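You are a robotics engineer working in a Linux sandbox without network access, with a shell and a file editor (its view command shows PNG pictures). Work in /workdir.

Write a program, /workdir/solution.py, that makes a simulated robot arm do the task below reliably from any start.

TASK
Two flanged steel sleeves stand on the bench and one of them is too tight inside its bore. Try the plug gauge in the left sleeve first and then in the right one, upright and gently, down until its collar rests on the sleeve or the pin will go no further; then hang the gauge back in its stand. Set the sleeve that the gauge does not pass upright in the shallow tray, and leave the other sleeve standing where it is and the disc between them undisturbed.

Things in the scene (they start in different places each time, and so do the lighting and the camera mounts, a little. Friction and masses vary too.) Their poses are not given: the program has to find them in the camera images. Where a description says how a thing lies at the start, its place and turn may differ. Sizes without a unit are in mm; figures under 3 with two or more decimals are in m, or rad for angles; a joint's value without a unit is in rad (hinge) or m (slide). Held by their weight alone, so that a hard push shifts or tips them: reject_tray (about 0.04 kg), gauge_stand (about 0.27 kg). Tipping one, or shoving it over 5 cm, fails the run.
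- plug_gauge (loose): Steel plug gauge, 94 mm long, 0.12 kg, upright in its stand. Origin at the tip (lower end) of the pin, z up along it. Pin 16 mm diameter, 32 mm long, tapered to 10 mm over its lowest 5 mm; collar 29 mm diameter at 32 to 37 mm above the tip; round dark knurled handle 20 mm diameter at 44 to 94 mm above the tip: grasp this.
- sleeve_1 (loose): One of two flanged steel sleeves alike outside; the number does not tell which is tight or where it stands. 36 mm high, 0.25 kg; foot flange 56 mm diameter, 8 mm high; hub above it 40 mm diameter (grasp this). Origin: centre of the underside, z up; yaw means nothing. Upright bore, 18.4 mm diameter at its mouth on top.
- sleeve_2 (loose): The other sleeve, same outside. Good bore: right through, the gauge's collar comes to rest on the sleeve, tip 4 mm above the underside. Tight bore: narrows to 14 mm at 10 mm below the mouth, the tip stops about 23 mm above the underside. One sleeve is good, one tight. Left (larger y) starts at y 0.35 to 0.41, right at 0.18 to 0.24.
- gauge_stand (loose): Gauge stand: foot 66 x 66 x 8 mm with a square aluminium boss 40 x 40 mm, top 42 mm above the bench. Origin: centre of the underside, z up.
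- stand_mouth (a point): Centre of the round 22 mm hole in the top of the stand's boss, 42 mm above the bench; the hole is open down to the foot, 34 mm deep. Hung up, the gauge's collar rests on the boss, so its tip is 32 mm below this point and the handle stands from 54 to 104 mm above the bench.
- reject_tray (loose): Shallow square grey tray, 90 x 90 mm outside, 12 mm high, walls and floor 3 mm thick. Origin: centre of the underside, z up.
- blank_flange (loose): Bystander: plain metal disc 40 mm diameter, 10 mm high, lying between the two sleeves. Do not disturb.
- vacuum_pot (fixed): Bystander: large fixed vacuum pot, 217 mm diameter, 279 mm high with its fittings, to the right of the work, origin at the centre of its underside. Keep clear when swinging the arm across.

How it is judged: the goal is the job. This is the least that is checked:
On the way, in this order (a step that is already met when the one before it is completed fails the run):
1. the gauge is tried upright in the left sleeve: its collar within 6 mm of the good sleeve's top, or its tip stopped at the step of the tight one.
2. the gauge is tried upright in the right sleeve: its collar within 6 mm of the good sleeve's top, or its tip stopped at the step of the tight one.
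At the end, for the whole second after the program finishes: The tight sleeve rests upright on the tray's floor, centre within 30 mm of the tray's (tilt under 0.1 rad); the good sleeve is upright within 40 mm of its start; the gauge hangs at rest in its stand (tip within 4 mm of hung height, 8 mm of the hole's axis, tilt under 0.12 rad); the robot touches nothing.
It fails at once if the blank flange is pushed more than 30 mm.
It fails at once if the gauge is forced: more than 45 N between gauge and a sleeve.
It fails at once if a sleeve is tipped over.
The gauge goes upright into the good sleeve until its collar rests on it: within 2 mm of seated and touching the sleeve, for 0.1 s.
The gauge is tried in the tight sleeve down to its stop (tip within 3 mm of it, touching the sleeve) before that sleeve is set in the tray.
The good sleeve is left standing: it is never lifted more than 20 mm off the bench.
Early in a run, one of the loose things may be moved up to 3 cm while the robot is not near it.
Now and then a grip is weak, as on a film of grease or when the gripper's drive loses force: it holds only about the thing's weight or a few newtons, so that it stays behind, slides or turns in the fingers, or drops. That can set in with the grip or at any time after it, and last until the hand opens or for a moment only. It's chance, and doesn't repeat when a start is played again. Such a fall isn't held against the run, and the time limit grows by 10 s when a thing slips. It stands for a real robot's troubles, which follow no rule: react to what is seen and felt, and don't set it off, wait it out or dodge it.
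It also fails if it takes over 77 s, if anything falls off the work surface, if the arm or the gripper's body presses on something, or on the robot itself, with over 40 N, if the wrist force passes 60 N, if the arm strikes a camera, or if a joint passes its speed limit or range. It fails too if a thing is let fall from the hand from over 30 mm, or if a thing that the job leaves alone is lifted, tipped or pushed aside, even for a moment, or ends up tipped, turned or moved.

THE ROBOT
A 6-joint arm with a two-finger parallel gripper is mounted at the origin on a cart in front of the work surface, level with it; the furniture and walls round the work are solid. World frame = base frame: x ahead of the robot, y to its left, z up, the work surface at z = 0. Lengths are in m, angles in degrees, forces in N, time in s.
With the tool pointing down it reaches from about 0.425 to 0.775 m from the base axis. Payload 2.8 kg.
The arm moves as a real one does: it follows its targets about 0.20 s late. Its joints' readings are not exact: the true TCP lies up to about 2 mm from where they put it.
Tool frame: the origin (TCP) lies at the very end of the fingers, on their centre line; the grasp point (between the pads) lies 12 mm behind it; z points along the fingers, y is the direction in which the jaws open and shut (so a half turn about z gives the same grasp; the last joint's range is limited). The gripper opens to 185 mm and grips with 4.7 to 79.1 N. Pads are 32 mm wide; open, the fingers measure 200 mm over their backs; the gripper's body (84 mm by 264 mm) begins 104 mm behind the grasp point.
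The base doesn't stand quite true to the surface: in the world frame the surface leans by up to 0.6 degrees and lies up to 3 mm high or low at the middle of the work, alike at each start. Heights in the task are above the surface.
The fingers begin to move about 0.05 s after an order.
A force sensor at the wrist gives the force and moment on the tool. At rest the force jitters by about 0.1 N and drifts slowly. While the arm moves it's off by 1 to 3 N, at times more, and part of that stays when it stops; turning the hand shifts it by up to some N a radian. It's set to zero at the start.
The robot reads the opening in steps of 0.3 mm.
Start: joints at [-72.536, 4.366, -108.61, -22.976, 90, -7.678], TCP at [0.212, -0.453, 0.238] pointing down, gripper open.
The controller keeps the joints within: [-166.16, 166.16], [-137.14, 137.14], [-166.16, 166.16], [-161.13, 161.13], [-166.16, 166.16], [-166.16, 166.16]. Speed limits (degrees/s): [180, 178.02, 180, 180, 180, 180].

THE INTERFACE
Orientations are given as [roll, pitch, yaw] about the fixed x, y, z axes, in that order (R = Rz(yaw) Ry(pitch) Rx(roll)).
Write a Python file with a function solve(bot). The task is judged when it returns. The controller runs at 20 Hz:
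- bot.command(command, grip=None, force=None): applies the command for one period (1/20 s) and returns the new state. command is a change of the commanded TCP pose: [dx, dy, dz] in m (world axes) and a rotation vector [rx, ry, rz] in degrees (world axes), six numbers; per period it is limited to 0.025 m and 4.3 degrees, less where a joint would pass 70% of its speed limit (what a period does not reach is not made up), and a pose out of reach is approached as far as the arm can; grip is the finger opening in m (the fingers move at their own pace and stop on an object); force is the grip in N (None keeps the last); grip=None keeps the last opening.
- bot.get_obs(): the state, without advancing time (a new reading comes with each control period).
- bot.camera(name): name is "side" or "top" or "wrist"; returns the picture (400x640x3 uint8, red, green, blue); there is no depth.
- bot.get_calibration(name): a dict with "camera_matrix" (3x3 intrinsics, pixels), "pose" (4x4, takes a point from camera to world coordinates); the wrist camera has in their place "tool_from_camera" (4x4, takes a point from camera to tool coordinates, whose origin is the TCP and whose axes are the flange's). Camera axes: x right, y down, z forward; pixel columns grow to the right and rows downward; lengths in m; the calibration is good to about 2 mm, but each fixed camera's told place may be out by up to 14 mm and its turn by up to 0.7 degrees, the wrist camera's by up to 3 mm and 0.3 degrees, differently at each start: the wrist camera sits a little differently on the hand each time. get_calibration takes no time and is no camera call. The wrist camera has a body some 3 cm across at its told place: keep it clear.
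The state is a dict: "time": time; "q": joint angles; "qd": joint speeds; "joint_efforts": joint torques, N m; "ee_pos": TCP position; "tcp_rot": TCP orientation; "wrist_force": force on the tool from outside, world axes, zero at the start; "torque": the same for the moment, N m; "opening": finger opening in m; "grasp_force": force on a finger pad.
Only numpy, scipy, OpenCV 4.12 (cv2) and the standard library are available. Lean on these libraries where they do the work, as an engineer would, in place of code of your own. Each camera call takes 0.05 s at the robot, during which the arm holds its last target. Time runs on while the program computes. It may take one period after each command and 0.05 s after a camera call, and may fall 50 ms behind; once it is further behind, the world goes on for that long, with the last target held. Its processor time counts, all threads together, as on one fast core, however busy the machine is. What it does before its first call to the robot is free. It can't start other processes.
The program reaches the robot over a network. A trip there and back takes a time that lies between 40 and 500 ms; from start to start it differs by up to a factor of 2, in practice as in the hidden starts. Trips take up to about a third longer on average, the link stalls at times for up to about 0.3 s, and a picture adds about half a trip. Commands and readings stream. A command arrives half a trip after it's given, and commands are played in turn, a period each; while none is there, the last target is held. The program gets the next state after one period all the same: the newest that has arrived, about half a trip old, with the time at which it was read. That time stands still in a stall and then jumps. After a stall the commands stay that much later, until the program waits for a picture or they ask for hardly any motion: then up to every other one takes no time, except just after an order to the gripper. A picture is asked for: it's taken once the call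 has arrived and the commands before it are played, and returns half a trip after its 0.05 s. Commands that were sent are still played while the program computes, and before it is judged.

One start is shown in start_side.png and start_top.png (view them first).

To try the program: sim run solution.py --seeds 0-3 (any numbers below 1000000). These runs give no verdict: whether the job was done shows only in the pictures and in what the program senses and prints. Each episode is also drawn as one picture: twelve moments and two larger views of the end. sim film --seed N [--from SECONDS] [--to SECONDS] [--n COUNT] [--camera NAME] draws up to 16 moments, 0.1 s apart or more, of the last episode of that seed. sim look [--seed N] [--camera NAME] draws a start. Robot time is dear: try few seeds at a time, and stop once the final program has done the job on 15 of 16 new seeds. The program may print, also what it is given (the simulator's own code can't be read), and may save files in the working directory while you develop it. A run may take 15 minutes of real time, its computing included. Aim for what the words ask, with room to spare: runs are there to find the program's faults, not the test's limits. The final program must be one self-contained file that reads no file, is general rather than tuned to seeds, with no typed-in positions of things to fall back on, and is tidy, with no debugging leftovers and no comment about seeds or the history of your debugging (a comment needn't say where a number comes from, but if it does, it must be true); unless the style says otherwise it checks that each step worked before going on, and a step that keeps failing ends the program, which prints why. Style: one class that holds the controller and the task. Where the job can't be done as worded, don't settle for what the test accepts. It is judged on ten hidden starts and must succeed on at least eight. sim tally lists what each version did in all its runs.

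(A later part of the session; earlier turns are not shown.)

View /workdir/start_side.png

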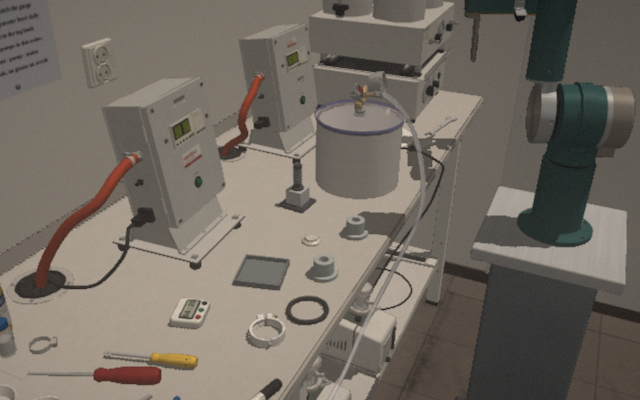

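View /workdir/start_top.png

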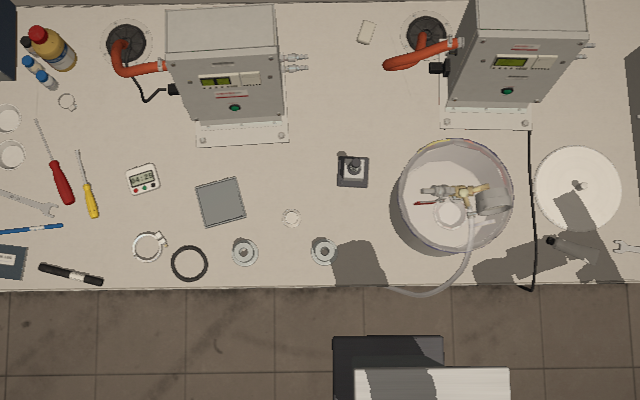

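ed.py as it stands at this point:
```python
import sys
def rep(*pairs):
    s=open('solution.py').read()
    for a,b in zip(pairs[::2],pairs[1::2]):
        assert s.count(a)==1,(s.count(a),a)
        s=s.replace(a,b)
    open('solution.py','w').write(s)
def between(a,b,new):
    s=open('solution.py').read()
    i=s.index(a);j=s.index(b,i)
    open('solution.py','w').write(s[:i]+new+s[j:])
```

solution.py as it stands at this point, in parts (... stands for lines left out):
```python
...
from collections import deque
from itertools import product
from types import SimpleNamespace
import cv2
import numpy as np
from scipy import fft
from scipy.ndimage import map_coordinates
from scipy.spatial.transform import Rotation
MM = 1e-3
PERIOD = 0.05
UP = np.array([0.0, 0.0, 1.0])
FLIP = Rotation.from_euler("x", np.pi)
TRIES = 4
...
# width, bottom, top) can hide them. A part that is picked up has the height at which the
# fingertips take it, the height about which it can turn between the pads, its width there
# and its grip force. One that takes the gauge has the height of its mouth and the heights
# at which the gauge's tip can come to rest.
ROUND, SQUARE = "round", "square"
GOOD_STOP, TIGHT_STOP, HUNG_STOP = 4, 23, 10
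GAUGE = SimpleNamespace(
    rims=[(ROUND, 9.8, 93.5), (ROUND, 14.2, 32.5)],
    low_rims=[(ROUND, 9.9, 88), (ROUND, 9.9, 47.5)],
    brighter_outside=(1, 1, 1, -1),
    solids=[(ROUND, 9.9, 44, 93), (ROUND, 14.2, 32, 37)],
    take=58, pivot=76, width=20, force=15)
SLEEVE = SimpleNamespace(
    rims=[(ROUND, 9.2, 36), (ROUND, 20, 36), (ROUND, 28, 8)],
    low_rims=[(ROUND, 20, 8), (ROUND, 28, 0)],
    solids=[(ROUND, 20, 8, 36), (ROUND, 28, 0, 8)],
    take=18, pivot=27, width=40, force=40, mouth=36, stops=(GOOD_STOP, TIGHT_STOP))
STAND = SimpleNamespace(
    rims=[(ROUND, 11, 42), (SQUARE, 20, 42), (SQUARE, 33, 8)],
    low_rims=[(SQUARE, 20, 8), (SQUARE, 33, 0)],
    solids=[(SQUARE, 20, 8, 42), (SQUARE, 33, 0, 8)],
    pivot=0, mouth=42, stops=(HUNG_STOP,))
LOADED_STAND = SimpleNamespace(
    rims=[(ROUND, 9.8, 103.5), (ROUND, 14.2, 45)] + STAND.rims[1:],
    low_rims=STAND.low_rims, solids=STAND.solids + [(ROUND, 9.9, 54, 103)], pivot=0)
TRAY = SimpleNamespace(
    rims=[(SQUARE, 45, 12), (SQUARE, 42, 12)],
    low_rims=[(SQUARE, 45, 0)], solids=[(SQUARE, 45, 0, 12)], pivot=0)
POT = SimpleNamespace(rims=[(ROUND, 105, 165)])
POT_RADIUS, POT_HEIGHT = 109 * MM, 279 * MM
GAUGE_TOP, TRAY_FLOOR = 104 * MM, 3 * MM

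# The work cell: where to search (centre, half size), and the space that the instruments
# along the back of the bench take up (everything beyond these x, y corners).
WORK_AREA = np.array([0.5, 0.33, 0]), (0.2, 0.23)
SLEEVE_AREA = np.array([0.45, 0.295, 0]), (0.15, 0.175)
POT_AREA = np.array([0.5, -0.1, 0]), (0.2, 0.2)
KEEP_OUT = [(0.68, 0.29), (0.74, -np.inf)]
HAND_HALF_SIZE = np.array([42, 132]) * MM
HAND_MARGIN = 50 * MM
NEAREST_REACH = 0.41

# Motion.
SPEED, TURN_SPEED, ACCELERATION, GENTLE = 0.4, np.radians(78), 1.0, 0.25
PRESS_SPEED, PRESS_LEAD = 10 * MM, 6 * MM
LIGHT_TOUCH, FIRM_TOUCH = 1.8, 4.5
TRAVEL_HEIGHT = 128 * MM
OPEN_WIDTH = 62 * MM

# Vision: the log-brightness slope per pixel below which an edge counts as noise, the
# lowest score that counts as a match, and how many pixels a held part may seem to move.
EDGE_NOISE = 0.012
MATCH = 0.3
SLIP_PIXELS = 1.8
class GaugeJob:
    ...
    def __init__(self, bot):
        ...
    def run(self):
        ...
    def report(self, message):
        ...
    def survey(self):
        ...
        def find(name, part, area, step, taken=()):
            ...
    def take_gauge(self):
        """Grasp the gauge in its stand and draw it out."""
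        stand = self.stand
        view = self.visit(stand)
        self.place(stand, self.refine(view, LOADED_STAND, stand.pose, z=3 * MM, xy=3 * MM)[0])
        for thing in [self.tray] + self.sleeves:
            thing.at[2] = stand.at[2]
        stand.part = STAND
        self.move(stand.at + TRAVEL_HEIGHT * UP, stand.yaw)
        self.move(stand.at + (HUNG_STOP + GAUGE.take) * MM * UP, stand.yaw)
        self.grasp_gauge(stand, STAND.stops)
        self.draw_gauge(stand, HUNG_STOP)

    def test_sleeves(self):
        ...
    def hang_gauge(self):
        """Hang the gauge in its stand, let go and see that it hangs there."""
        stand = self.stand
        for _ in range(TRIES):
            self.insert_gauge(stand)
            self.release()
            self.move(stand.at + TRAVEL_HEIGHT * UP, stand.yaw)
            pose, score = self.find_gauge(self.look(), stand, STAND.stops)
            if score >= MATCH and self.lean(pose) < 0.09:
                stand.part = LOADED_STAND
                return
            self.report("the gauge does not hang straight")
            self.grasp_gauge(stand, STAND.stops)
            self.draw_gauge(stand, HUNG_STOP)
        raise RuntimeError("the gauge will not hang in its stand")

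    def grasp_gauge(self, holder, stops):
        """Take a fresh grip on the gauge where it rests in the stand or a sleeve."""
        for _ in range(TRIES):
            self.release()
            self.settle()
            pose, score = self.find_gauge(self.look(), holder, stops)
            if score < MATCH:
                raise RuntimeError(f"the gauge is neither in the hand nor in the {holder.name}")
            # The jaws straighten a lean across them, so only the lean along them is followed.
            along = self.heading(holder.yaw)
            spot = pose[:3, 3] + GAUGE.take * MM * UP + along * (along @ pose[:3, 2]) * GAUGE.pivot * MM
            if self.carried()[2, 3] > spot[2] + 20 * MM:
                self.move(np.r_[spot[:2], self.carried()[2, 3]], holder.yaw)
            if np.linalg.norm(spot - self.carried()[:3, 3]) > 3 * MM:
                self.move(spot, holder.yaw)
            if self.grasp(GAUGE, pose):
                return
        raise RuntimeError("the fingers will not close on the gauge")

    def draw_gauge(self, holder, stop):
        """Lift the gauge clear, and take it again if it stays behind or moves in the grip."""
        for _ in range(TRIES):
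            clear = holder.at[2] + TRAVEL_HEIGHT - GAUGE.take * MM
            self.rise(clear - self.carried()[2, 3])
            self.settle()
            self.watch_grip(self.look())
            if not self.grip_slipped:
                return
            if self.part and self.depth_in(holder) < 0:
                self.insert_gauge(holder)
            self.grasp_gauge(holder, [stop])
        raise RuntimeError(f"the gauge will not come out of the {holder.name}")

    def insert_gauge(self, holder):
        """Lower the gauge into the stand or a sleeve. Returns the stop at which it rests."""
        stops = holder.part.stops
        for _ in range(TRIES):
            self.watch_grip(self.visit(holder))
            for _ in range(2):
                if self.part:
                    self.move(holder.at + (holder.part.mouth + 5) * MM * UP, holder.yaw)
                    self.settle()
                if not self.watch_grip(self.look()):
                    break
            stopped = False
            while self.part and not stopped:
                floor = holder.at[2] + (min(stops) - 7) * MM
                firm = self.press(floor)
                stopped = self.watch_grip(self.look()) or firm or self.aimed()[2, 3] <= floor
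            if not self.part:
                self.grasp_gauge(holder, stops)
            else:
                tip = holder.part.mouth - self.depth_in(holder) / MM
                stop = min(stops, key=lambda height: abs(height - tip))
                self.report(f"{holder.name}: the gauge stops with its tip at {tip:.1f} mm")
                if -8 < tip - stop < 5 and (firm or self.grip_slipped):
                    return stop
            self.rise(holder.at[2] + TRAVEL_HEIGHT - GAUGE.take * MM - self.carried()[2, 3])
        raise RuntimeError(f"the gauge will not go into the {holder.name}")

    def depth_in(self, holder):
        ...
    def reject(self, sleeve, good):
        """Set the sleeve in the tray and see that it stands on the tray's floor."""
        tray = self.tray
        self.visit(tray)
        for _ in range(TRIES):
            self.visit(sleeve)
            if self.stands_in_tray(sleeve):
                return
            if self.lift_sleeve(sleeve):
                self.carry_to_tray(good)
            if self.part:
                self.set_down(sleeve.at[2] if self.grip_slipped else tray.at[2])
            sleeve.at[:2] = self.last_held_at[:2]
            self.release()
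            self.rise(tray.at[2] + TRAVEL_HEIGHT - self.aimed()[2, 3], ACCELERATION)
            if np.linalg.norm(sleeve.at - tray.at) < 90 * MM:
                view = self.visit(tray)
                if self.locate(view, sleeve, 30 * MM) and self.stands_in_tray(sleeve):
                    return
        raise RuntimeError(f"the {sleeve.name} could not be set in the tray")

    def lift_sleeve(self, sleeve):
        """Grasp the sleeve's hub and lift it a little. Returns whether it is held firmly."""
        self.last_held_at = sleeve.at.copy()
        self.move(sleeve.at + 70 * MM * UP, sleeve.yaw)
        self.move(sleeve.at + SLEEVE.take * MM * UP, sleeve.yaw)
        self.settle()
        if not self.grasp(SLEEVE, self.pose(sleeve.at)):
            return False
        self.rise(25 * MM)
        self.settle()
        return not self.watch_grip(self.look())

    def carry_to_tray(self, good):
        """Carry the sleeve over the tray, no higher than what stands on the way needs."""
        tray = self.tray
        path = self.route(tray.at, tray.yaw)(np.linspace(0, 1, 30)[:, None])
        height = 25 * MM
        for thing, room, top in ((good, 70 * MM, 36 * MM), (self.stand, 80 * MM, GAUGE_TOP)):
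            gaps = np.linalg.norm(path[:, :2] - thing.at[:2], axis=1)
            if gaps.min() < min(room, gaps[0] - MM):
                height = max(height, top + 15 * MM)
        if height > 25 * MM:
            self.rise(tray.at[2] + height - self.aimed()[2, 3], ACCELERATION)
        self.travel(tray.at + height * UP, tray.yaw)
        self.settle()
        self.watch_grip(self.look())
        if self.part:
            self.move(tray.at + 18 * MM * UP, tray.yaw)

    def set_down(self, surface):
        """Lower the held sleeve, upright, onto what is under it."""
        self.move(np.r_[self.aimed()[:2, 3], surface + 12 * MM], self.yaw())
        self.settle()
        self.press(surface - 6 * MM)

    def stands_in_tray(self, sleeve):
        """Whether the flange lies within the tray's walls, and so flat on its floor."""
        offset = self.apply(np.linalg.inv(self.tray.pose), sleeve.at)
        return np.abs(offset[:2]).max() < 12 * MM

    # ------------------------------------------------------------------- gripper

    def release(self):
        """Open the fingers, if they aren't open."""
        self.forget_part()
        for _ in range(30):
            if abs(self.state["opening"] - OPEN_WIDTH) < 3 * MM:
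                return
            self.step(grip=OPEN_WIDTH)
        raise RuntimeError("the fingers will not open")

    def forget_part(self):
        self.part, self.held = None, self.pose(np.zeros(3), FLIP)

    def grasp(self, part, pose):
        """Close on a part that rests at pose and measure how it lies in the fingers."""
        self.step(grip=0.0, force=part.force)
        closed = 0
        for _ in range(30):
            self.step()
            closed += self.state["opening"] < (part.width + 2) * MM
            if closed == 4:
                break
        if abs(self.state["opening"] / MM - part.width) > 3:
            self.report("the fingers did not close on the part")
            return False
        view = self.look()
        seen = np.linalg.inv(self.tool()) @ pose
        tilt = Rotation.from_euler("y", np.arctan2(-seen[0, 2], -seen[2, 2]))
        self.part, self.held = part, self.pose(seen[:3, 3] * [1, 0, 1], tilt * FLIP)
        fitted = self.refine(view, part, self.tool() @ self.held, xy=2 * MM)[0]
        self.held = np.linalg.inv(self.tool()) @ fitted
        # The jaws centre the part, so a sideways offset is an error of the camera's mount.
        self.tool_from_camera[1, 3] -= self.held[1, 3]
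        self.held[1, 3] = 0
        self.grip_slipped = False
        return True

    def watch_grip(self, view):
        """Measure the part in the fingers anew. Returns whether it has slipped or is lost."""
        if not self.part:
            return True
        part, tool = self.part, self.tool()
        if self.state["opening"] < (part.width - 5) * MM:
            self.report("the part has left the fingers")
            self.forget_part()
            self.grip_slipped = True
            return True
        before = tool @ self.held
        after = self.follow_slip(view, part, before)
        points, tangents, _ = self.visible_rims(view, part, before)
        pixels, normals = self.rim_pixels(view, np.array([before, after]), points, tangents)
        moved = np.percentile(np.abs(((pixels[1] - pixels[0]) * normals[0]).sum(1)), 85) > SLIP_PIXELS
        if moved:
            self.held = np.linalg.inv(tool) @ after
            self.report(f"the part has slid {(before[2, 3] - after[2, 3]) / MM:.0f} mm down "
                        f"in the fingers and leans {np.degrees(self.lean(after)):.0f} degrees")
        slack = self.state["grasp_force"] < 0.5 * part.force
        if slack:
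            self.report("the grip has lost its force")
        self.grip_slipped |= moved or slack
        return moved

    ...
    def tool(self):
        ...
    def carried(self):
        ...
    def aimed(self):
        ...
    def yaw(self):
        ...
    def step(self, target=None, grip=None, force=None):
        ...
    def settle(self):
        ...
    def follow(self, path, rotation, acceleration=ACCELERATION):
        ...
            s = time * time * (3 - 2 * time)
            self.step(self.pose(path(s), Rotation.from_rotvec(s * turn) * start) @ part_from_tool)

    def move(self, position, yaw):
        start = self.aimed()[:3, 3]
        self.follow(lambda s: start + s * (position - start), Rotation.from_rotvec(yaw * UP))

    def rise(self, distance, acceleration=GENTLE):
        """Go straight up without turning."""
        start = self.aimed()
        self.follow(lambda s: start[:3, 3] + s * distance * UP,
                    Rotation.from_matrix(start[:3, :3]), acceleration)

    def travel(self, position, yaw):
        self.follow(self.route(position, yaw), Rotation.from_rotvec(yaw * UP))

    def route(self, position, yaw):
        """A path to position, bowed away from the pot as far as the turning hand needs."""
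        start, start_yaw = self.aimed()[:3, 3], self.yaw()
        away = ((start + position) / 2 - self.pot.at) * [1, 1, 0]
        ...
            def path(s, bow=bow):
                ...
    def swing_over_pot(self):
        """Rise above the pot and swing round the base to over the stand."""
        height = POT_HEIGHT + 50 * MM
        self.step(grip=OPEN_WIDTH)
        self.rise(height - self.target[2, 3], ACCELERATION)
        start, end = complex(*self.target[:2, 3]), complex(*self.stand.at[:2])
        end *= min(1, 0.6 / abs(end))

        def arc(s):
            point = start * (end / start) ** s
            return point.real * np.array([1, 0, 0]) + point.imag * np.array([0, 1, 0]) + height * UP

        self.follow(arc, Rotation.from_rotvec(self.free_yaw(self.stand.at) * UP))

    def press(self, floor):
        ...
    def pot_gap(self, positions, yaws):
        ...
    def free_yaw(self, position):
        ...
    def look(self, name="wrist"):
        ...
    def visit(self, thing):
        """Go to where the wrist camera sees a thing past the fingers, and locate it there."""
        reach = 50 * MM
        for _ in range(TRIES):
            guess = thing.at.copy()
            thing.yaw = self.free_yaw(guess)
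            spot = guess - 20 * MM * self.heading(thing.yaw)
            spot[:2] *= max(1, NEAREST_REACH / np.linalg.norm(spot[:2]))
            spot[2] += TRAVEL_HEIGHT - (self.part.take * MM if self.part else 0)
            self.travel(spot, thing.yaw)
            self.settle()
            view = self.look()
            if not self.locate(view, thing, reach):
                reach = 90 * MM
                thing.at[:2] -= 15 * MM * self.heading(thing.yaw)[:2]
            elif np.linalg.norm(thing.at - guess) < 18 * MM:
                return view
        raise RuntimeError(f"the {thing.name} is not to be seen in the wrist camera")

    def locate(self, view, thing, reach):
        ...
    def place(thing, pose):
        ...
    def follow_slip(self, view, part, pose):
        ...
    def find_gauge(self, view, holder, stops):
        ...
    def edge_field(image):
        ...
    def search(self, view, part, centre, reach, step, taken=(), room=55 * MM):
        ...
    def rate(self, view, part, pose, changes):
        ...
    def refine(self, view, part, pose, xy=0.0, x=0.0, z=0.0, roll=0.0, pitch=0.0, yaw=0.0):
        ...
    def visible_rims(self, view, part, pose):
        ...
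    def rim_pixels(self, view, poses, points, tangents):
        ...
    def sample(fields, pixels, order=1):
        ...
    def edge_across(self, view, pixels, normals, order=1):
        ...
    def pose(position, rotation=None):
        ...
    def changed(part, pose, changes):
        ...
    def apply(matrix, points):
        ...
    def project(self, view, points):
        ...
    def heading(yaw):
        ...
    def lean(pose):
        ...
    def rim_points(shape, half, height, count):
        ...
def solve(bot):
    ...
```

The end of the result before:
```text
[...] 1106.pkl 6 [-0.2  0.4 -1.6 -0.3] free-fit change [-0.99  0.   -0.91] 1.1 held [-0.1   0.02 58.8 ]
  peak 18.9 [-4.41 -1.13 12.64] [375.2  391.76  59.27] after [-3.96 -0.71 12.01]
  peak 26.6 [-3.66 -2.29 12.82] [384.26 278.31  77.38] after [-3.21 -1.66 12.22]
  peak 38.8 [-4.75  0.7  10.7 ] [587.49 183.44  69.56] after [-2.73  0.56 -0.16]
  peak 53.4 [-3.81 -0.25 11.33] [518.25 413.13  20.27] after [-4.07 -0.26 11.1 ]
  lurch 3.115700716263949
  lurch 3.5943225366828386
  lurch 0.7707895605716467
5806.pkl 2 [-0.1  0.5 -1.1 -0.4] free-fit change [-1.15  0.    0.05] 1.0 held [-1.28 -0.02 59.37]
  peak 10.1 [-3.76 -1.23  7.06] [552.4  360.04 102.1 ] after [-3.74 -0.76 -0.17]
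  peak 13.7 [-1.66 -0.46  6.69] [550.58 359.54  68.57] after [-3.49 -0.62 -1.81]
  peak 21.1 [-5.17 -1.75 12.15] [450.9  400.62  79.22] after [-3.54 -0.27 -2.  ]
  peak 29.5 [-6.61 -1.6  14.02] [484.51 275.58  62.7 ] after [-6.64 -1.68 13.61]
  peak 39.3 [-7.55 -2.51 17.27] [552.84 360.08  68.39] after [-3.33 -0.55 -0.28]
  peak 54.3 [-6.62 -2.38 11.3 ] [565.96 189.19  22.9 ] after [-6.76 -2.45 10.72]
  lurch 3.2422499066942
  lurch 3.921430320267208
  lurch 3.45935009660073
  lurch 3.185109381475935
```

```bash
cd /workdir; python3 - <<'E'
from ed import *
rep('(ROUND, 14.2, 32.5)]','(ROUND, 14.0, 33)]','(ROUND, 9.9, 88), (ROUND, 9.9, 47.5)','(ROUND, 9.9, 87.5), (ROUND, 9.9, 49.7)','(ROUND, 14.2, 32, 37)','(ROUND, 14.0, 32, 37)')
E
python3 t7.py | grep pkl; python3 -c "
import pickle,numpy as np
np.set_printoptions(precision=1,suppress=True,linewidth=200)
cal,S,L=pickle.load(open('d/r_1799217565768.pkl','rb'))
for p,o in L:
  if 13.5<o['time']<21 and not 15.8<o['time']<18: e=(o['ee_pos']-p)*1e3;u=p[:2]/np.hypot(*p[:2]);print(round(o['time'],2),round(p[2]*1e3,1),round(o['ee_pos'][2]*1e3,1),np.array([e[:2]@u,e[1]*u[0]-e[0]*u[1]]),o['wrist_force'],o['qd'])
"
```

```text
8724.pkl 2 [-0.4  0.1 -0.4 -0.4] free-fit change [-0.83 -0.    0.85] 0.5 held [-0.99 -0.   59.21]
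8724.pkl 4 [-0.4  0.1 -0.6 -0.1] free-fit change [-0.81  0.    1.52] 0.2 held [-0.79 -0.08 58.81]
8724.pkl 5 [-0.3  0.1 -0.6  0.2] free-fit change [-0.86  0.    1.46] 0.3 held [-0.86 -0.11 58.81]
8724.pkl 6 [-0.3  0.  -0.7  0.7] free-fit change [-0.79  0.    1.31] 0.3 held [-0.81 -0.07 58.81]
5768.pkl 2 [-0.2  0.2 -0.5 -0.3] free-fit change [-0.36 -0.25  0.38] 0.3 held [-1.17 -1.08 59.21]
5768.pkl 4 [ 0.   0.  -0.5  0.1] free-fit change [-0.38  0.    1.05] 0.1 held [-0.98 -0.01 58.89]
5768.pkl 5 [ 0.   0.2 -0.2  0.5] free-fit change [-0.01  0.   -0.56] 0.3 held [-1.12  0.04 58.89]
5768.pkl 6 [ 0.1  0.2 -0.3  0.7] free-fit change [ 0.27  0.   -0.69] 0.1 held [-1.08  0.05 58.89]
1106.pkl 2 [-0.4  0.2 -0.3 -0.5] free-fit change [-0.37 -0.26  0.54] 0.3 held [-0.33 -0.86 59.13]
1106.pkl 4 [-0.3  0.2 -0.5 -0.2] free-fit change [-0.64  0.    0.54] 0.5 held [-0.05 -0.05 58.8 ]
1106.pkl 5 [-0.2  0.  -0.4 -0.1] free-fit change [-0.47  0.    0.36] 0.4 held [-0.13  0.05 58.8 ]
1106.pkl 6 [-0.1  0.  -0.5  0.1] free-fit change [-0.23  0.    0.08] 0.3 held [-0.07  0.06 58.8 ]
5806.pkl 2 [-0.1  0.1 -0.1  0. ] free-fit change [-0.27  0.    0.41] 0.2 held [-1.23 -0.   59.37]
13.55 95.5 97.8 [-3.5  1.7] [-1.2 -1.9 -1.4] [-1.9  6.5  2.7 -4.   0.1 -1.5]
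13.6 95.5 96.8 [-2.4  0.9] [-1.2 -1.6 -1.5] [-1.2  3.6  1.9 -2.5 -0.1 -1. ]
13.64 95.5 96.5 [-1.8  0.4] [-1.2 -1.8 -1.4] [-0.8  2.   1.3 -1.9  0.1 -0.8]
13.7 95.5 96.5 [-1.1  0. ] [-1.3 -1.8 -1.5] [-0.3  0.9  0.8 -1.1  0.  -0.5]
13.74 95.5 96.6 [-0.8 -0.1] [-1.2 -2.1 -1.2] [-0.2  0.3  0.6 -0.6  0.1 -0.2]
13.93 95.5 96.7 [-0.2 -0.3] [-1.2 -1.9 -1.2] [-0.2  0.3  0.1 -0.1 -0.1  0.1]
13.98 95.5 96.6 [-0.2 -0.4] [-1.3 -1.9 -1.2] [ 0.   0.3  0.1 -0.1 -0.3  0. ]
14.05 95.5 96.5 [-0.2 -0.4] [-1.2 -2.  -1.2] [ 0.   0.1  0.   0.2 -0.1  0.1]
14.09 95.5 96.5 [-0.2 -0.4] [-1.4 -2.1 -1.1] [-0.   0.3 -0.  -0.1 -0.1 -0.1]
14.15 95.0 96.4 [-0.2 -0.4] [-1.4 -2.  -1.1] [ 0.   0.3  0.1  0.1 -0.  -0. ]
14.19 94.5 96.4 [-0.2 -0.4] [-1.5 -1.9 -1.1] [-0.  -0.   0.  -0.2  0.1 -0.1]
14.24 94.0 96.3 [-0.1 -0.4] [-1.3 -1.8 -1.1] [-0.   0.2  0.1 -0.7  0.   0. ]
14.3 93.5 96.2 [ 0.  -0.4] [-1.3 -1.9 -1.1] [-0.1  0.8 -0.  -1.2 -0.1  0.1]
14.34 93.0 96.1 [ 0.2 -0.5] [-1.4 -1.9 -1.3] [ 0.1  1.1  0.1 -1.4 -0.1  0. ]
14.39 92.5 95.8 [ 0.4 -0.5] [-1.3 -2.  -1.3] [-0.1  1.3 -0.1 -1.7 -0.1  0.2]
14.44 92.0 95.5 [ 0.6 -0.5] [-1.3 -1.9 -1.3] [ 0.1  1.3 -0.  -1.8  0.1  0.1]
14.49 91.5 95.2 [ 0.9 -0.6] [-1.4 -1.9 -1.2] [-0.   1.5  0.1 -1.8 -0.  -0. ]
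14.54 91.0 94.9 [ 1.1 -0.6] [-1.4 -2.  -0.9] [-0.   1.3  0.  -2.  -0.1  0. ]
14.59 90.5 94.7 [ 1.4 -0.7] [-1.4 -1.8 -1.3] [ 0.1  1.3 -0.1 -2.1 -0.1 -0.2]
14.65 90.0 94.4 [ 1.7 -0.7] [-1.2 -1.8 -1.1] [-0.1  1.3 -0.2 -1.9  0.1 -0.1]
14.7 89.5 94.1 [ 2.  -0.7] [-1.2 -1.8 -0.9] [ 0.   1.4 -0.8 -2.3  0.   0. ]
14.74 89.0 93.6 [ 1.9 -0.7] [-1.2 -1.6 -0.9] [ 0.   1.3 -1.3 -1.9 -0.1  0.1]
14.79 88.5 92.8 [ 1.4 -0.7] [-1.5 -2.1 -1.1] [ 0.   1.2 -1.7 -1.8  0.1  0.1]
14.84 88.0 91.9 [ 1.  -0.6] [-1.4 -2.  -1.1] [-0.1  1.2 -1.6 -1.8 -0.   0. ]
14.9 87.5 91.0 [ 0.6 -0.5] [-1.4 -2.1 -1.4] [-0.1  1.3 -1.2 -1.9 -0.   0.1]
14.95 87.0 90.3 [ 0.3 -0.5] [-1.3 -2.  -1.2] [ 0.1  1.3 -1.1 -2.  -0.1  0. ]
14.98 86.5 89.9 [ 0.3 -0.5] [-1.3 -1.8 -1.1] [-0.1  1.3 -0.9 -2.1  0.1  0.2]
15.05 86.0 89.2 [ 0.1 -0.5] [-1.5 -1.7 -1. ] [-0.1  1.4 -0.7 -2.1  0.1  0.1]
15.09 85.5 88.7 [ 0.1 -0.5] [-1.5 -1.6 -1.2] [ 0.   1.3 -0.8 -2.  -0.1 -0. ]
15.14 85.0 88.2 [ 0.  -0.5] [-1.4 -1.9 -1.3] [-0.   1.3 -0.8 -1.9 -0.1 -0.1]
15.18 84.5 87.7 [-0.  -0.5] [-1.6 -1.7 -1.1] [ 0.   1.4 -0.7 -2.  -0.2 -0.1]
15.23 84.0 87.2 [-0.1 -0.5] [-1.6 -1.9 -1.1] [-0.1  1.3 -0.5 -2.   0.   0. ]
15.26 83.5 86.9 [-0.1 -0.5] [-1.7 -1.8 -1.2] [ 0.   1.5 -0.8 -2.  -0.1  0.1]
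15.26 83.0 86.9 [-0.1 -0.5] [-1.7 -1.8 -1.2] [ 0.   1.5 -0.8 -2.  -0.1  0.1]
15.39 82.5 85.6 [-0.2 -0.5] [-1.3 -1.9 -1.4] [ 0.1  1.2 -0.7 -2.  -0.2  0.1]
15.44 82.0 85.0 [-0.2 -0.5] [-1.4 -1.8 -1.4] [-0.   1.1 -0.5 -1.4  0.1  0. ]
15.5 81.5 84.6 [-0.3 -0.5] [-1.5 -2.  -1.2] [ 0.1  0.7 -0.5 -1.1  0.1  0.1]
15.54 81.0 84.4 [-0.2 -0.5] [-1.5 -1.9 -1.2] [ 0.   0.7 -0.4 -1.5  0.  -0.1]
15.59 80.5 84.2 [-0.2 -0.5] [-1.4 -2.  -1.2] [ 0.1  0.9 -0.5 -1.5 -0.1 -0. ]
15.64 80.0 83.9 [-0.1 -0.5] [-1.4 -2.  -1. ] [-0.1  0.9 -0.7 -1.7 -0.   0. ]
15.68 79.5 83.5 [-0.1 -0.5] [-1.4 -1.9 -1.3] [-0.1  1.4 -0.6 -1.9 -0.  -0.1]
15.74 79.0 82.9 [-0.2 -0.4] [-1.5 -1.7 -1.3] [ 0.1  1.3 -0.6 -1.9 -0.  -0. ]
15.79 78.5 82.4 [-0.2 -0.4] [-1.4 -1.6 -1.2] [-0.   1.4 -0.7 -1.8  0.  -0.1]
18.0 56.5 60.3 [-0.2 -0.5] [-1.3 -1.6 -1.3] [ 0.2  1.5 -0.5 -2.   0.  -0.1]
18.04 56.0 59.9 [-0.2 -0.4] [-1.2 -1.6 -1. ] [ 0.1  1.4 -0.4 -2.  -0.  -0. ]
18.09 55.5 59.4 [-0.2 -0.4] [-1.1 -1.8 -1.1] [ 0.1  1.5 -0.4 -2.   0.1 -0.1]
18.15 55.0 58.8 [-0.2 -0.4] [-1.6 -1.9 -1. ] [-0.1  1.7 -0.6 -1.9 -0.1  0.1]
18.19 54.5 58.4 [-0.2 -0.5] [-1.6 -1.6 -0.8] [ 0.1  1.5 -0.6 -1.9  0.1 -0. ]
18.25 54.0 57.8 [-0.2 -0.4] [-1.4 -1.7 -1.3] [ 0.   1.2 -0.6 -2.  -0.1  0.1]
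18.3 53.5 57.3 [-0.2 -0.4] [-1.6 -1.6 -1.2] [-0.2  1.6 -0.5 -2.1  0.1 -0.1]
18.35 53.0 56.8 [-0.2 -0.4] [-1.7 -1.7 -0.1] [ 0.   1.4 -0.4 -2.2  0.4 -0.1]
18.39 52.5 56.8 [ 0.2 -0.5] [-2.5 -2.   4.5] [ 0.1  0.9 -0.  -2.9 -0.2 -0. ]
18.44 52.0 56.8 [ 0.6 -0.5] [-2.9 -2.   6.7] [-0.1  1.1 -0.1 -2.5  0.1 -0.1]
18.49 55.8 56.7 [ 1.  -0.6] [-3.5 -2.8  9.7] [-0.1  0.8  0.1 -2.5 -0.  -0. ]
18.55 55.8 56.7 [ 1.5 -0.6] [-3.8 -3.3 12.2] [ 0.   1.   0.  -2.5 -0.3 -0.1]
18.59 55.8 56.7 [ 1.9 -0.7] [-4.1 -3.6 14.3] [ 0.   1.  -0.1 -2.5  0.2 -0.1]
18.64 55.8 56.7 [ 2.3 -0.8] [-4.5 -3.8 16.9] [ 0.1  0.4 -0.  -1.  -0.1  0. ]
18.68 55.8 56.7 [ 2.3 -0.7] [-4.7 -4.  16.7] [ 0.1 -0.   0.1 -0.2  0.   0.1]
18.75 55.8 56.7 [ 2.2 -0.8] [-4.6 -4.  16.5] [ 0.   0.   0.1 -0.2 -0.1 -0.1]
18.8 55.8 56.7 [ 2.3 -0.7] [-4.8 -3.9 16.7] [ 0.1 -0.1  0.2 -0.   0.1 -0. ]
19.0 55.8 56.7 [ 2.  -0.7] [-1.2 -0.6 11.6] [-0.1 -0.   0.   0.2 -0.  -0. ]
19.05 56.1 56.7 [ 2.  -0.7] [-1.  -0.4 11.3] [-0.1 -0.  -0.   0.1  0.1  0. ]
19.11 56.9 56.7 [ 2.  -0.7] [-0.7 -0.3 11.3] [ 0.1 -0.3 -0.   0.2 -0.  -0.1]
19.16 58.3 56.7 [ 1.9 -0.7] [-0.6 -0.2 11.1] [ 0.1 -0.3 -0.   0.8  0.  -0. ]
19.21 60.1 56.7 [ 1.7 -0.7] [-0.2 -0.6  9.6] [ 0.2 -0.9 -0.   1.8 -0.1  0.1]
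19.26 62.4 56.8 [ 1.2 -0.6] [-0.2 -1.2  7.1] [ 0.  -1.6 -0.2  3.8  0.1  0. ]
19.31 65.0 56.8 [ 0.4 -0.5] [-0.5 -0.3  2.5] [-0.  -2.5 -0.   5.7  0.2  0.1]
19.36 67.9 56.9 [-0.9 -0.4] [-0.8 -1.1 -1.8] [ 0.1 -3.8  0.1  8.5  0.2  0. ]
19.41 71.1 57.5 [-2.2 -0.2] [-1.  -1.7 -1.6] [ 0.1 -5.5  0.   8.5  0.  -0.1]
19.46 74.5 58.9 [-3.2 -0.1] [-1.  -1.8 -2. ] [ 0.2 -7.2  0.6  9.8  0.1 -0.2]
19.52 78.2 61.8 [-3.5 -0.1] [-1.3 -1.8 -2.4] [-0.1 -8.8  3.1 11.   0.1  0.1]
19.56 81.9 64.7 [-3.1 -0.1] [-1.4 -1.9 -1.7] [-0.1 -9.4  4.3 11.7 -0.  -0.1]
19.62 85.8 69.4 [-2.1 -0.2] [-1.2 -1.  -1.4] [ -0.1 -10.1   4.9  12.9   0.   -0.1]
19.66 89.7 72.7 [-1.6 -0.3] [-1.3 -1.1 -1.3] [  0.1 -10.2   5.   13.5  -0.    0. ]
19.7 93.6 76.1 [-1.1 -0.3] [-1.5 -1.4 -1.5] [ -0.  -10.4   5.   14.3   0.   -0.1]
19.75 97.4 80.1 [-0.9 -0.4] [-1.5 -2.2 -1.4] [ -0.  -10.5   4.8  15.1  -0.2   0.1]
19.82 101.2 85.3 [-0.6 -0.4] [-0.9 -1.7 -1.5] [ -0.1 -10.5   5.2  15.1   0.   -0.1]
19.86 104.8 88.6 [-0.4 -0.4] [-1.5 -1.6 -1. ] [ -0.  -10.5   5.3  15.1  -0.1  -0. ]
19.91 108.3 92.7 [-0.3 -0.5] [-0.7 -1.8 -1.4] [  0.  -10.3   5.4  15.4  -0.   -0. ]
19.97 111.5 97.2 [-0.1 -0.4] [-1.3 -1.9 -1.3] [-0.1 -9.8  5.4 15.2  0.  -0.1]
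20.01 114.4 100.3 [-0.1 -0.5] [-1.4 -2.3 -1.1] [ 0.1 -9.7  5.4 14.8 -0.  -0. ]
20.05 117.0 103.3 [-0.1 -0.5] [-1.7 -2.  -1.1] [ 0.  -9.1  5.1 14.3 -0.2 -0.1]
20.12 119.2 107.9 [-0.  -0.5] [-1.7 -2.2 -0.9] [-0.  -8.4  5.  13.3 -0.   0.2]
20.16 121.1 110.6 [ 0.  -0.5] [-1.4 -2.1 -1.2] [-0.  -7.8  4.8 12.5  0.   0.1]
20.21 122.4 113.6 [ 0.  -0.5] [-1.3 -2.  -1.2] [-0.  -7.1  4.5 11.4 -0.1 -0.1]
20.26 123.3 116.2 [ 0.  -0.5] [-1.4 -2.1 -1. ] [-0.1 -6.1  4.2 10.4  0.1  0.1]
20.31 123.6 118.5 [ 0.  -0.5] [-1.5 -1.6 -1.1] [-0.1 -5.2  3.4  8.7 -0.2 -0.1]
20.36 123.6 120.5 [ 0.  -0.5] [-1.1 -2.2 -0.9] [-0.  -4.1  2.7  6.7 -0.1  0. ]
20.41 123.6 121.9 [ 0.  -0.5] [-1.2 -1.8 -1.3] [ 0.2 -3.   2.   5.1 -0.1  0. ]
20.47 123.6 123.0 [-0.  -0.5] [-1.3 -1.7 -0.9] [ 0.  -1.8  1.2  3.2  0.1 -0.1]
20.52 123.6 123.5 [-0.1 -0.5] [-1.1 -1.6 -1.2] [-0.1 -1.   0.5  2.  -0.   0.1]
20.56 123.6 123.7 [-0.2 -0.4] [-1.2 -2.1 -0.9] [ 0.1 -0.5  0.4  1.6  0.   0.1]
20.62 123.6 123.8 [-0.3 -0.4] [-1.2 -2.  -1.3] [-0.1 -0.3  0.3  0.7  0.1 -0. ]
20.82 123.6 124.1 [-0.3 -0.4] [-1.3 -1.9 -1.3] [ 0.1 -0.1  0.1  0.2  0.   0.1]
20.88 123.6 124.1 [0.4 0.5] [-1.2 -2.2 -1.3] [ 0.1 -0.1  0.1  0.  -0.  -0.1]
20.93 123.6 124.2 [2.3 3. ] [-1.3 -2.  -1.3] [-0.1 -0.3 -0.1  0.1 -0.  -0.1]
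20.98 123.6 124.4 [5.4 7. ] [-1.4 -1.7 -1.4] [-1.  -0.8  0.2 -0.   0.1 -0.1]
```

```bash
cd /workdir; python3 - <<'E'
from ed import *
between('        stand = self.stand\n        for _ in range(TRIES):\n            self.insert_gauge(stand)','    def grasp_gauge','''        stand = self.stand
        self.insert_gauge(stand)
        self.release()
        self.move(stand.at + TRAVEL_HEIGHT * UP, stand.yaw)
        if self.find_gauge(self.look(), stand, STAND.stops)[1] < MATCH:
            raise RuntimeError("the gauge is not to be seen in its stand")

''')
between('            stopped = False\n','            if not self.part:\n                self.grasp_gauge(holder, stops)','''            floor = holder.at[2] + (min(stops) - 7) * MM
            for _ in range(TRIES if self.part else 0):
                firm = self.press(floor)
                if self.watch_grip(self.look()) or firm or self.aimed()[2, 3] <= floor:
                    break
''')
rep('if -8 < tip - stop < 5 and (firm or self.grip_slipped):','if abs(tip - stop) < 8 and self.depth_in(holder) > 8 * MM and (firm or self.grip_slipped):',
'''            self.rise(holder.at[2] + TRAVEL_HEIGHT - GAUGE.take * MM - self.carried()[2, 3])
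''','''            self.rise_to(holder.at[2] + GAUGE_HEIGHT, GENTLE)
''','''            clear = holder.at[2] + TRAVEL_HEIGHT - GAUGE.take * MM
            self.rise(clear - self.carried()[2, 3])
''','''            self.rise_to(holder.at[2] + GAUGE_HEIGHT, GENTLE)
''','TRAVEL_HEIGHT = 128 * MM\n','TRAVEL_HEIGHT, GAUGE_HEIGHT, SLEEVE_HEIGHT = 128 * MM, 70 * MM, 25 * MM\n',
'spot[2] += TRAVEL_HEIGHT - (self.part.take * MM if self.part else 0)','spot[2] += GAUGE_HEIGHT if self.part else TRAVEL_HEIGHT',
'''    def rise(self, distance, acceleration=GENTLE):
        """Go straight up without turning."""
        start = self.aimed()
        self.follow(lambda s: start[:3, 3] + s * distance * UP,
''','''    def rise_to(self, height, acceleration=ACCELERATION):
        """Go straight up without turning."""
        start = self.aimed()
        self.follow(lambda s: start[:3, 3] + s * (height - start[2, 3]) * UP,
''','self.rise(height - self.target[2, 3], ACCELERATION)','self.rise_to(height)',
'''    def travel(self, position, yaw):
        self.follow(self.route(position, yaw), Rotation.from_rotvec(yaw * UP))''',
'''    def travel(self, position, yaw, acceleration=ACCELERATION):
        self.follow(self.route(position, yaw), Rotation.from_rotvec(yaw * UP), acceleration)''',
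'''        if abs(self.state["opening"] / MM - part.width) > 3:
            self.report("the fingers did not close on the part")
            return False
        view = self.look()
''','''        view = self.look()
        if abs(self.state["opening"] / MM - part.width) > 3 or self.state["grasp_force"] < 0.5 * part.force:
            self.report("the fingers have no proper grip")
            return False
''')
between('        tray = self.tray\n        self.visit(tray)','    def stands_in_tray','''        tray = self.tray
        self.visit(tray)
        for _ in range(TRIES):
            self.visit(sleeve)
            if self.stands_in_tray(sleeve):
                return
            self.lift_sleeve(sleeve)
            if self.part and (not self.grip_slipped or self.near_tray(sleeve)):
                self.carry_to_tray(good)
            if self.part:
                self.set_down(tray.at[2])
            sleeve.at[:2] = self.last_held_at[:2]
            self.release()
            self.rise_to(tray.at[2] + TRAVEL_HEIGHT)
            if self.near_tray(sleeve):
                view = self.visit(tray)
                if self.locate(view, sleeve, 30 * MM) and self.stands_in_tray(sleeve):
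                    return
        raise RuntimeError(f"the {sleeve.name} could not be set in the tray")

    def lift_sleeve(self, sleeve):
        """Grasp the sleeve's hub, lift it a little and see how it is held."""
        self.last_held_at = sleeve.at.copy()
        self.move(sleeve.at + 70 * MM * UP, sleeve.yaw)
        self.move(sleeve.at + SLEEVE.take * MM * UP, sleeve.yaw)
        self.settle()
        if self.grasp(SLEEVE, self.pose(sleeve.at)):
            self.rise_to(sleeve.at[2] + SLEEVE_HEIGHT, GENTLE)
            self.settle()
            self.watch_grip(self.look())

    def carry_to_tray(self, good):
        """Carry the sleeve over the tray, no higher than what stands on the way needs."""
        tray = self.tray
        path = self.route(tray.at, tray.yaw)(np.linspace(0, 1, 30)[:, None])
        height = SLEEVE_HEIGHT
        for thing, room, top in ((good, 70 * MM, SLEEVE.mouth * MM), (self.stand, 80 * MM, GAUGE_TOP)):
            gaps = np.linalg.norm(path[:, :2] - thing.at[:2], axis=1)
            if gaps.min() < min(room, gaps[0] - MM):
                height = max(height, top + 15 * MM)
        self.rise_to(tray.at[2] + height, 2 * GENTLE)
        self.travel(tray.at + height * UP, tray.yaw, 2 * GENTLE)
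        self.settle()
        self.watch_grip(self.look())
        if self.part and (self.grip_slipped or height > SLEEVE_HEIGHT):
            self.move(tray.at + SLEEVE_HEIGHT * UP, tray.yaw)

    def set_down(self, bench):
        """Lower the held sleeve, upright, onto what is under it."""
        self.move(np.r_[self.aimed()[:2, 3], bench + 12 * MM], self.yaw())
        self.settle()
        self.press(bench - 6 * MM)

    def near_tray(self, sleeve):
        return np.linalg.norm(sleeve.at - self.tray.at) < 80 * MM

''')
rep('GAUGE_TOP, TRAY_FLOOR = 104 * MM, 3 * MM','GAUGE_TOP = 104 * MM')
E
cat solution.py devtail.py > dev.py; sim run dev.py --seeds 11-18 | grep -v drawn
```

```text
seed 11: ran (56.16 s, 0.68 s of it while the program computed)
  peaks (forces smoothed over 0.04 s; joint_speed as a share of its limit): {'wrist_N': 17.52, 'joint_speed': 0.49}
  printed:
     19.3 s  left sleeve: the gauge stops with its tip at 21.1 mm
     28.5 s  right sleeve: the gauge stops with its tip at 4.7 mm
     38.4 s  stand: the gauge stops with its tip at 9.7 mm
     54.8 s  done: the left sleeve is tight and stands in the tray
    d/r_1799217900490.pkl
seed 12: ran (58.08 s, 1.19 s of it while the program computed)
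  peaks (forces smoothed over 0.04 s; joint_speed as a share of its limit): {'wrist_N': 16.81, 'joint_speed': 0.45}
  printed:
     19.2 s  left sleeve: the gauge stops with its tip at 1.8 mm
     28.4 s  right sleeve: the gauge stops with its tip at 20.4 mm
     39.4 s  stand: the gauge stops with its tip at 9.9 mm
     56.7 s  done: the right sleeve is tight and stands in the tray
    d/r_1799217915107.pkl
seed 13: ran (57.49 s, 1.1 s of it while the program computed)
  peaks (forces smoothed over 0.04 s; joint_speed as a share of its limit): {'wrist_N': 18.5, 'joint_speed': 0.56}
  printed:
     18.3 s  left sleeve: the gauge stops with its tip at 2.6 mm
     26.4 s  the part has slid 0 mm down in the fingers and leans 2 degrees
     26.4 s  right sleeve: the gauge stops with its tip at 20.0 mm
     37.9 s  stand: the gauge stops with its tip at 11.8 mm
     56.0 s  done: the right sleeve is tight and stands in the tray
    d/r_1799217909472.pkl
seed 14: ran (55.73 s, 0.97 s of it while the program computed)
  peaks (forces smoothed over 0.04 s; joint_speed as a share of its limit): {'wrist_N': 23.08, 'joint_speed': 0.44}
  printed:
     18.7 s  left sleeve: the gauge stops with its tip at 2.2 mm
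     27.3 s  right sleeve: the gauge stops with its tip at 20.9 mm
     38.1 s  stand: the gauge stops with its tip at 9.9 mm
     54.3 s  done: the right sleeve is tight and stands in the tray
    d/r_1799217896926.pkl
seed 15: ran (38.54 s, 1.15 s of it while the program computed)
  peaks (forces smoothed over 0.04 s; joint_speed as a share of its limit): {'wrist_N': 18.82, 'joint_speed': 0.3}
  printed:
     15.8 s  the part has slid -9 mm down in the fingers and leans 2 degrees
     19.2 s  left sleeve: the gauge stops with its tip at 30.2 mm
     24.7 s  left sleeve: the gauge stops with its tip at 30.2 mm
     30.3 s  left sleeve: the gauge stops with its tip at 30.2 mm
     35.9 s  left sleeve: the gauge stops with its tip at 30.1 mm
     37.0 s  stopped: the gauge will not go into the left sleeve
    d/r_1799218005708.pkl
seed 16: ran (56.97 s, 1.0 s of it while the program computed)
  peaks (forces smoothed over 0.04 s; joint_speed as a share of its limit): {'wrist_N': 23.32, 'joint_speed': 0.48}
  printed:
     18.8 s  left sleeve: the gauge stops with its tip at 2.5 mm
     28.2 s  right sleeve: the gauge stops with its tip at 20.7 mm
     38.4 s  stand: the gauge stops with its tip at 9.8 mm
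     55.6 s  done: the right sleeve is tight and stands in the tray
    d/r_1799218038144.pkl
seed 17: ran (56.91 s, 0.75 s of it while the program computed)
  peaks (forces smoothed over 0.04 s; joint_speed as a share of its limit): {'wrist_N': 17.03, 'joint_speed': 0.46}
  printed:
     18.1 s  left sleeve: the gauge stops with its tip at 20.0 mm
     28.4 s  right sleeve: the gauge stops with its tip at 3.6 mm
     38.5 s  stand: the gauge stops with its tip at 9.9 mm
     55.5 s  done: the left sleeve is tight and stands in the tray
    d/r_1799218039586.pkl
seed 18: ran (59.76 s, 1.0 s of it while the program computed)
  peaks (forces smoothed over 0.04 s; joint_speed as a share of its limit): {'wrist_N': 14.66, 'joint_speed': 0.47}
  printed:
     19.0 s  left sleeve: the gauge stops with its tip at 3.5 mm
     26.8 s  right sleeve: the gauge stops with its tip at 22.0 mm
     36.5 s  stand: the gauge stops with its tip at 9.8 mm
     45.1 s  the fingers have no proper grip
     58.4 s  done: the right sleeve is tight and stands in the tray
    d/r_1799218056757.pkl
8 run
```

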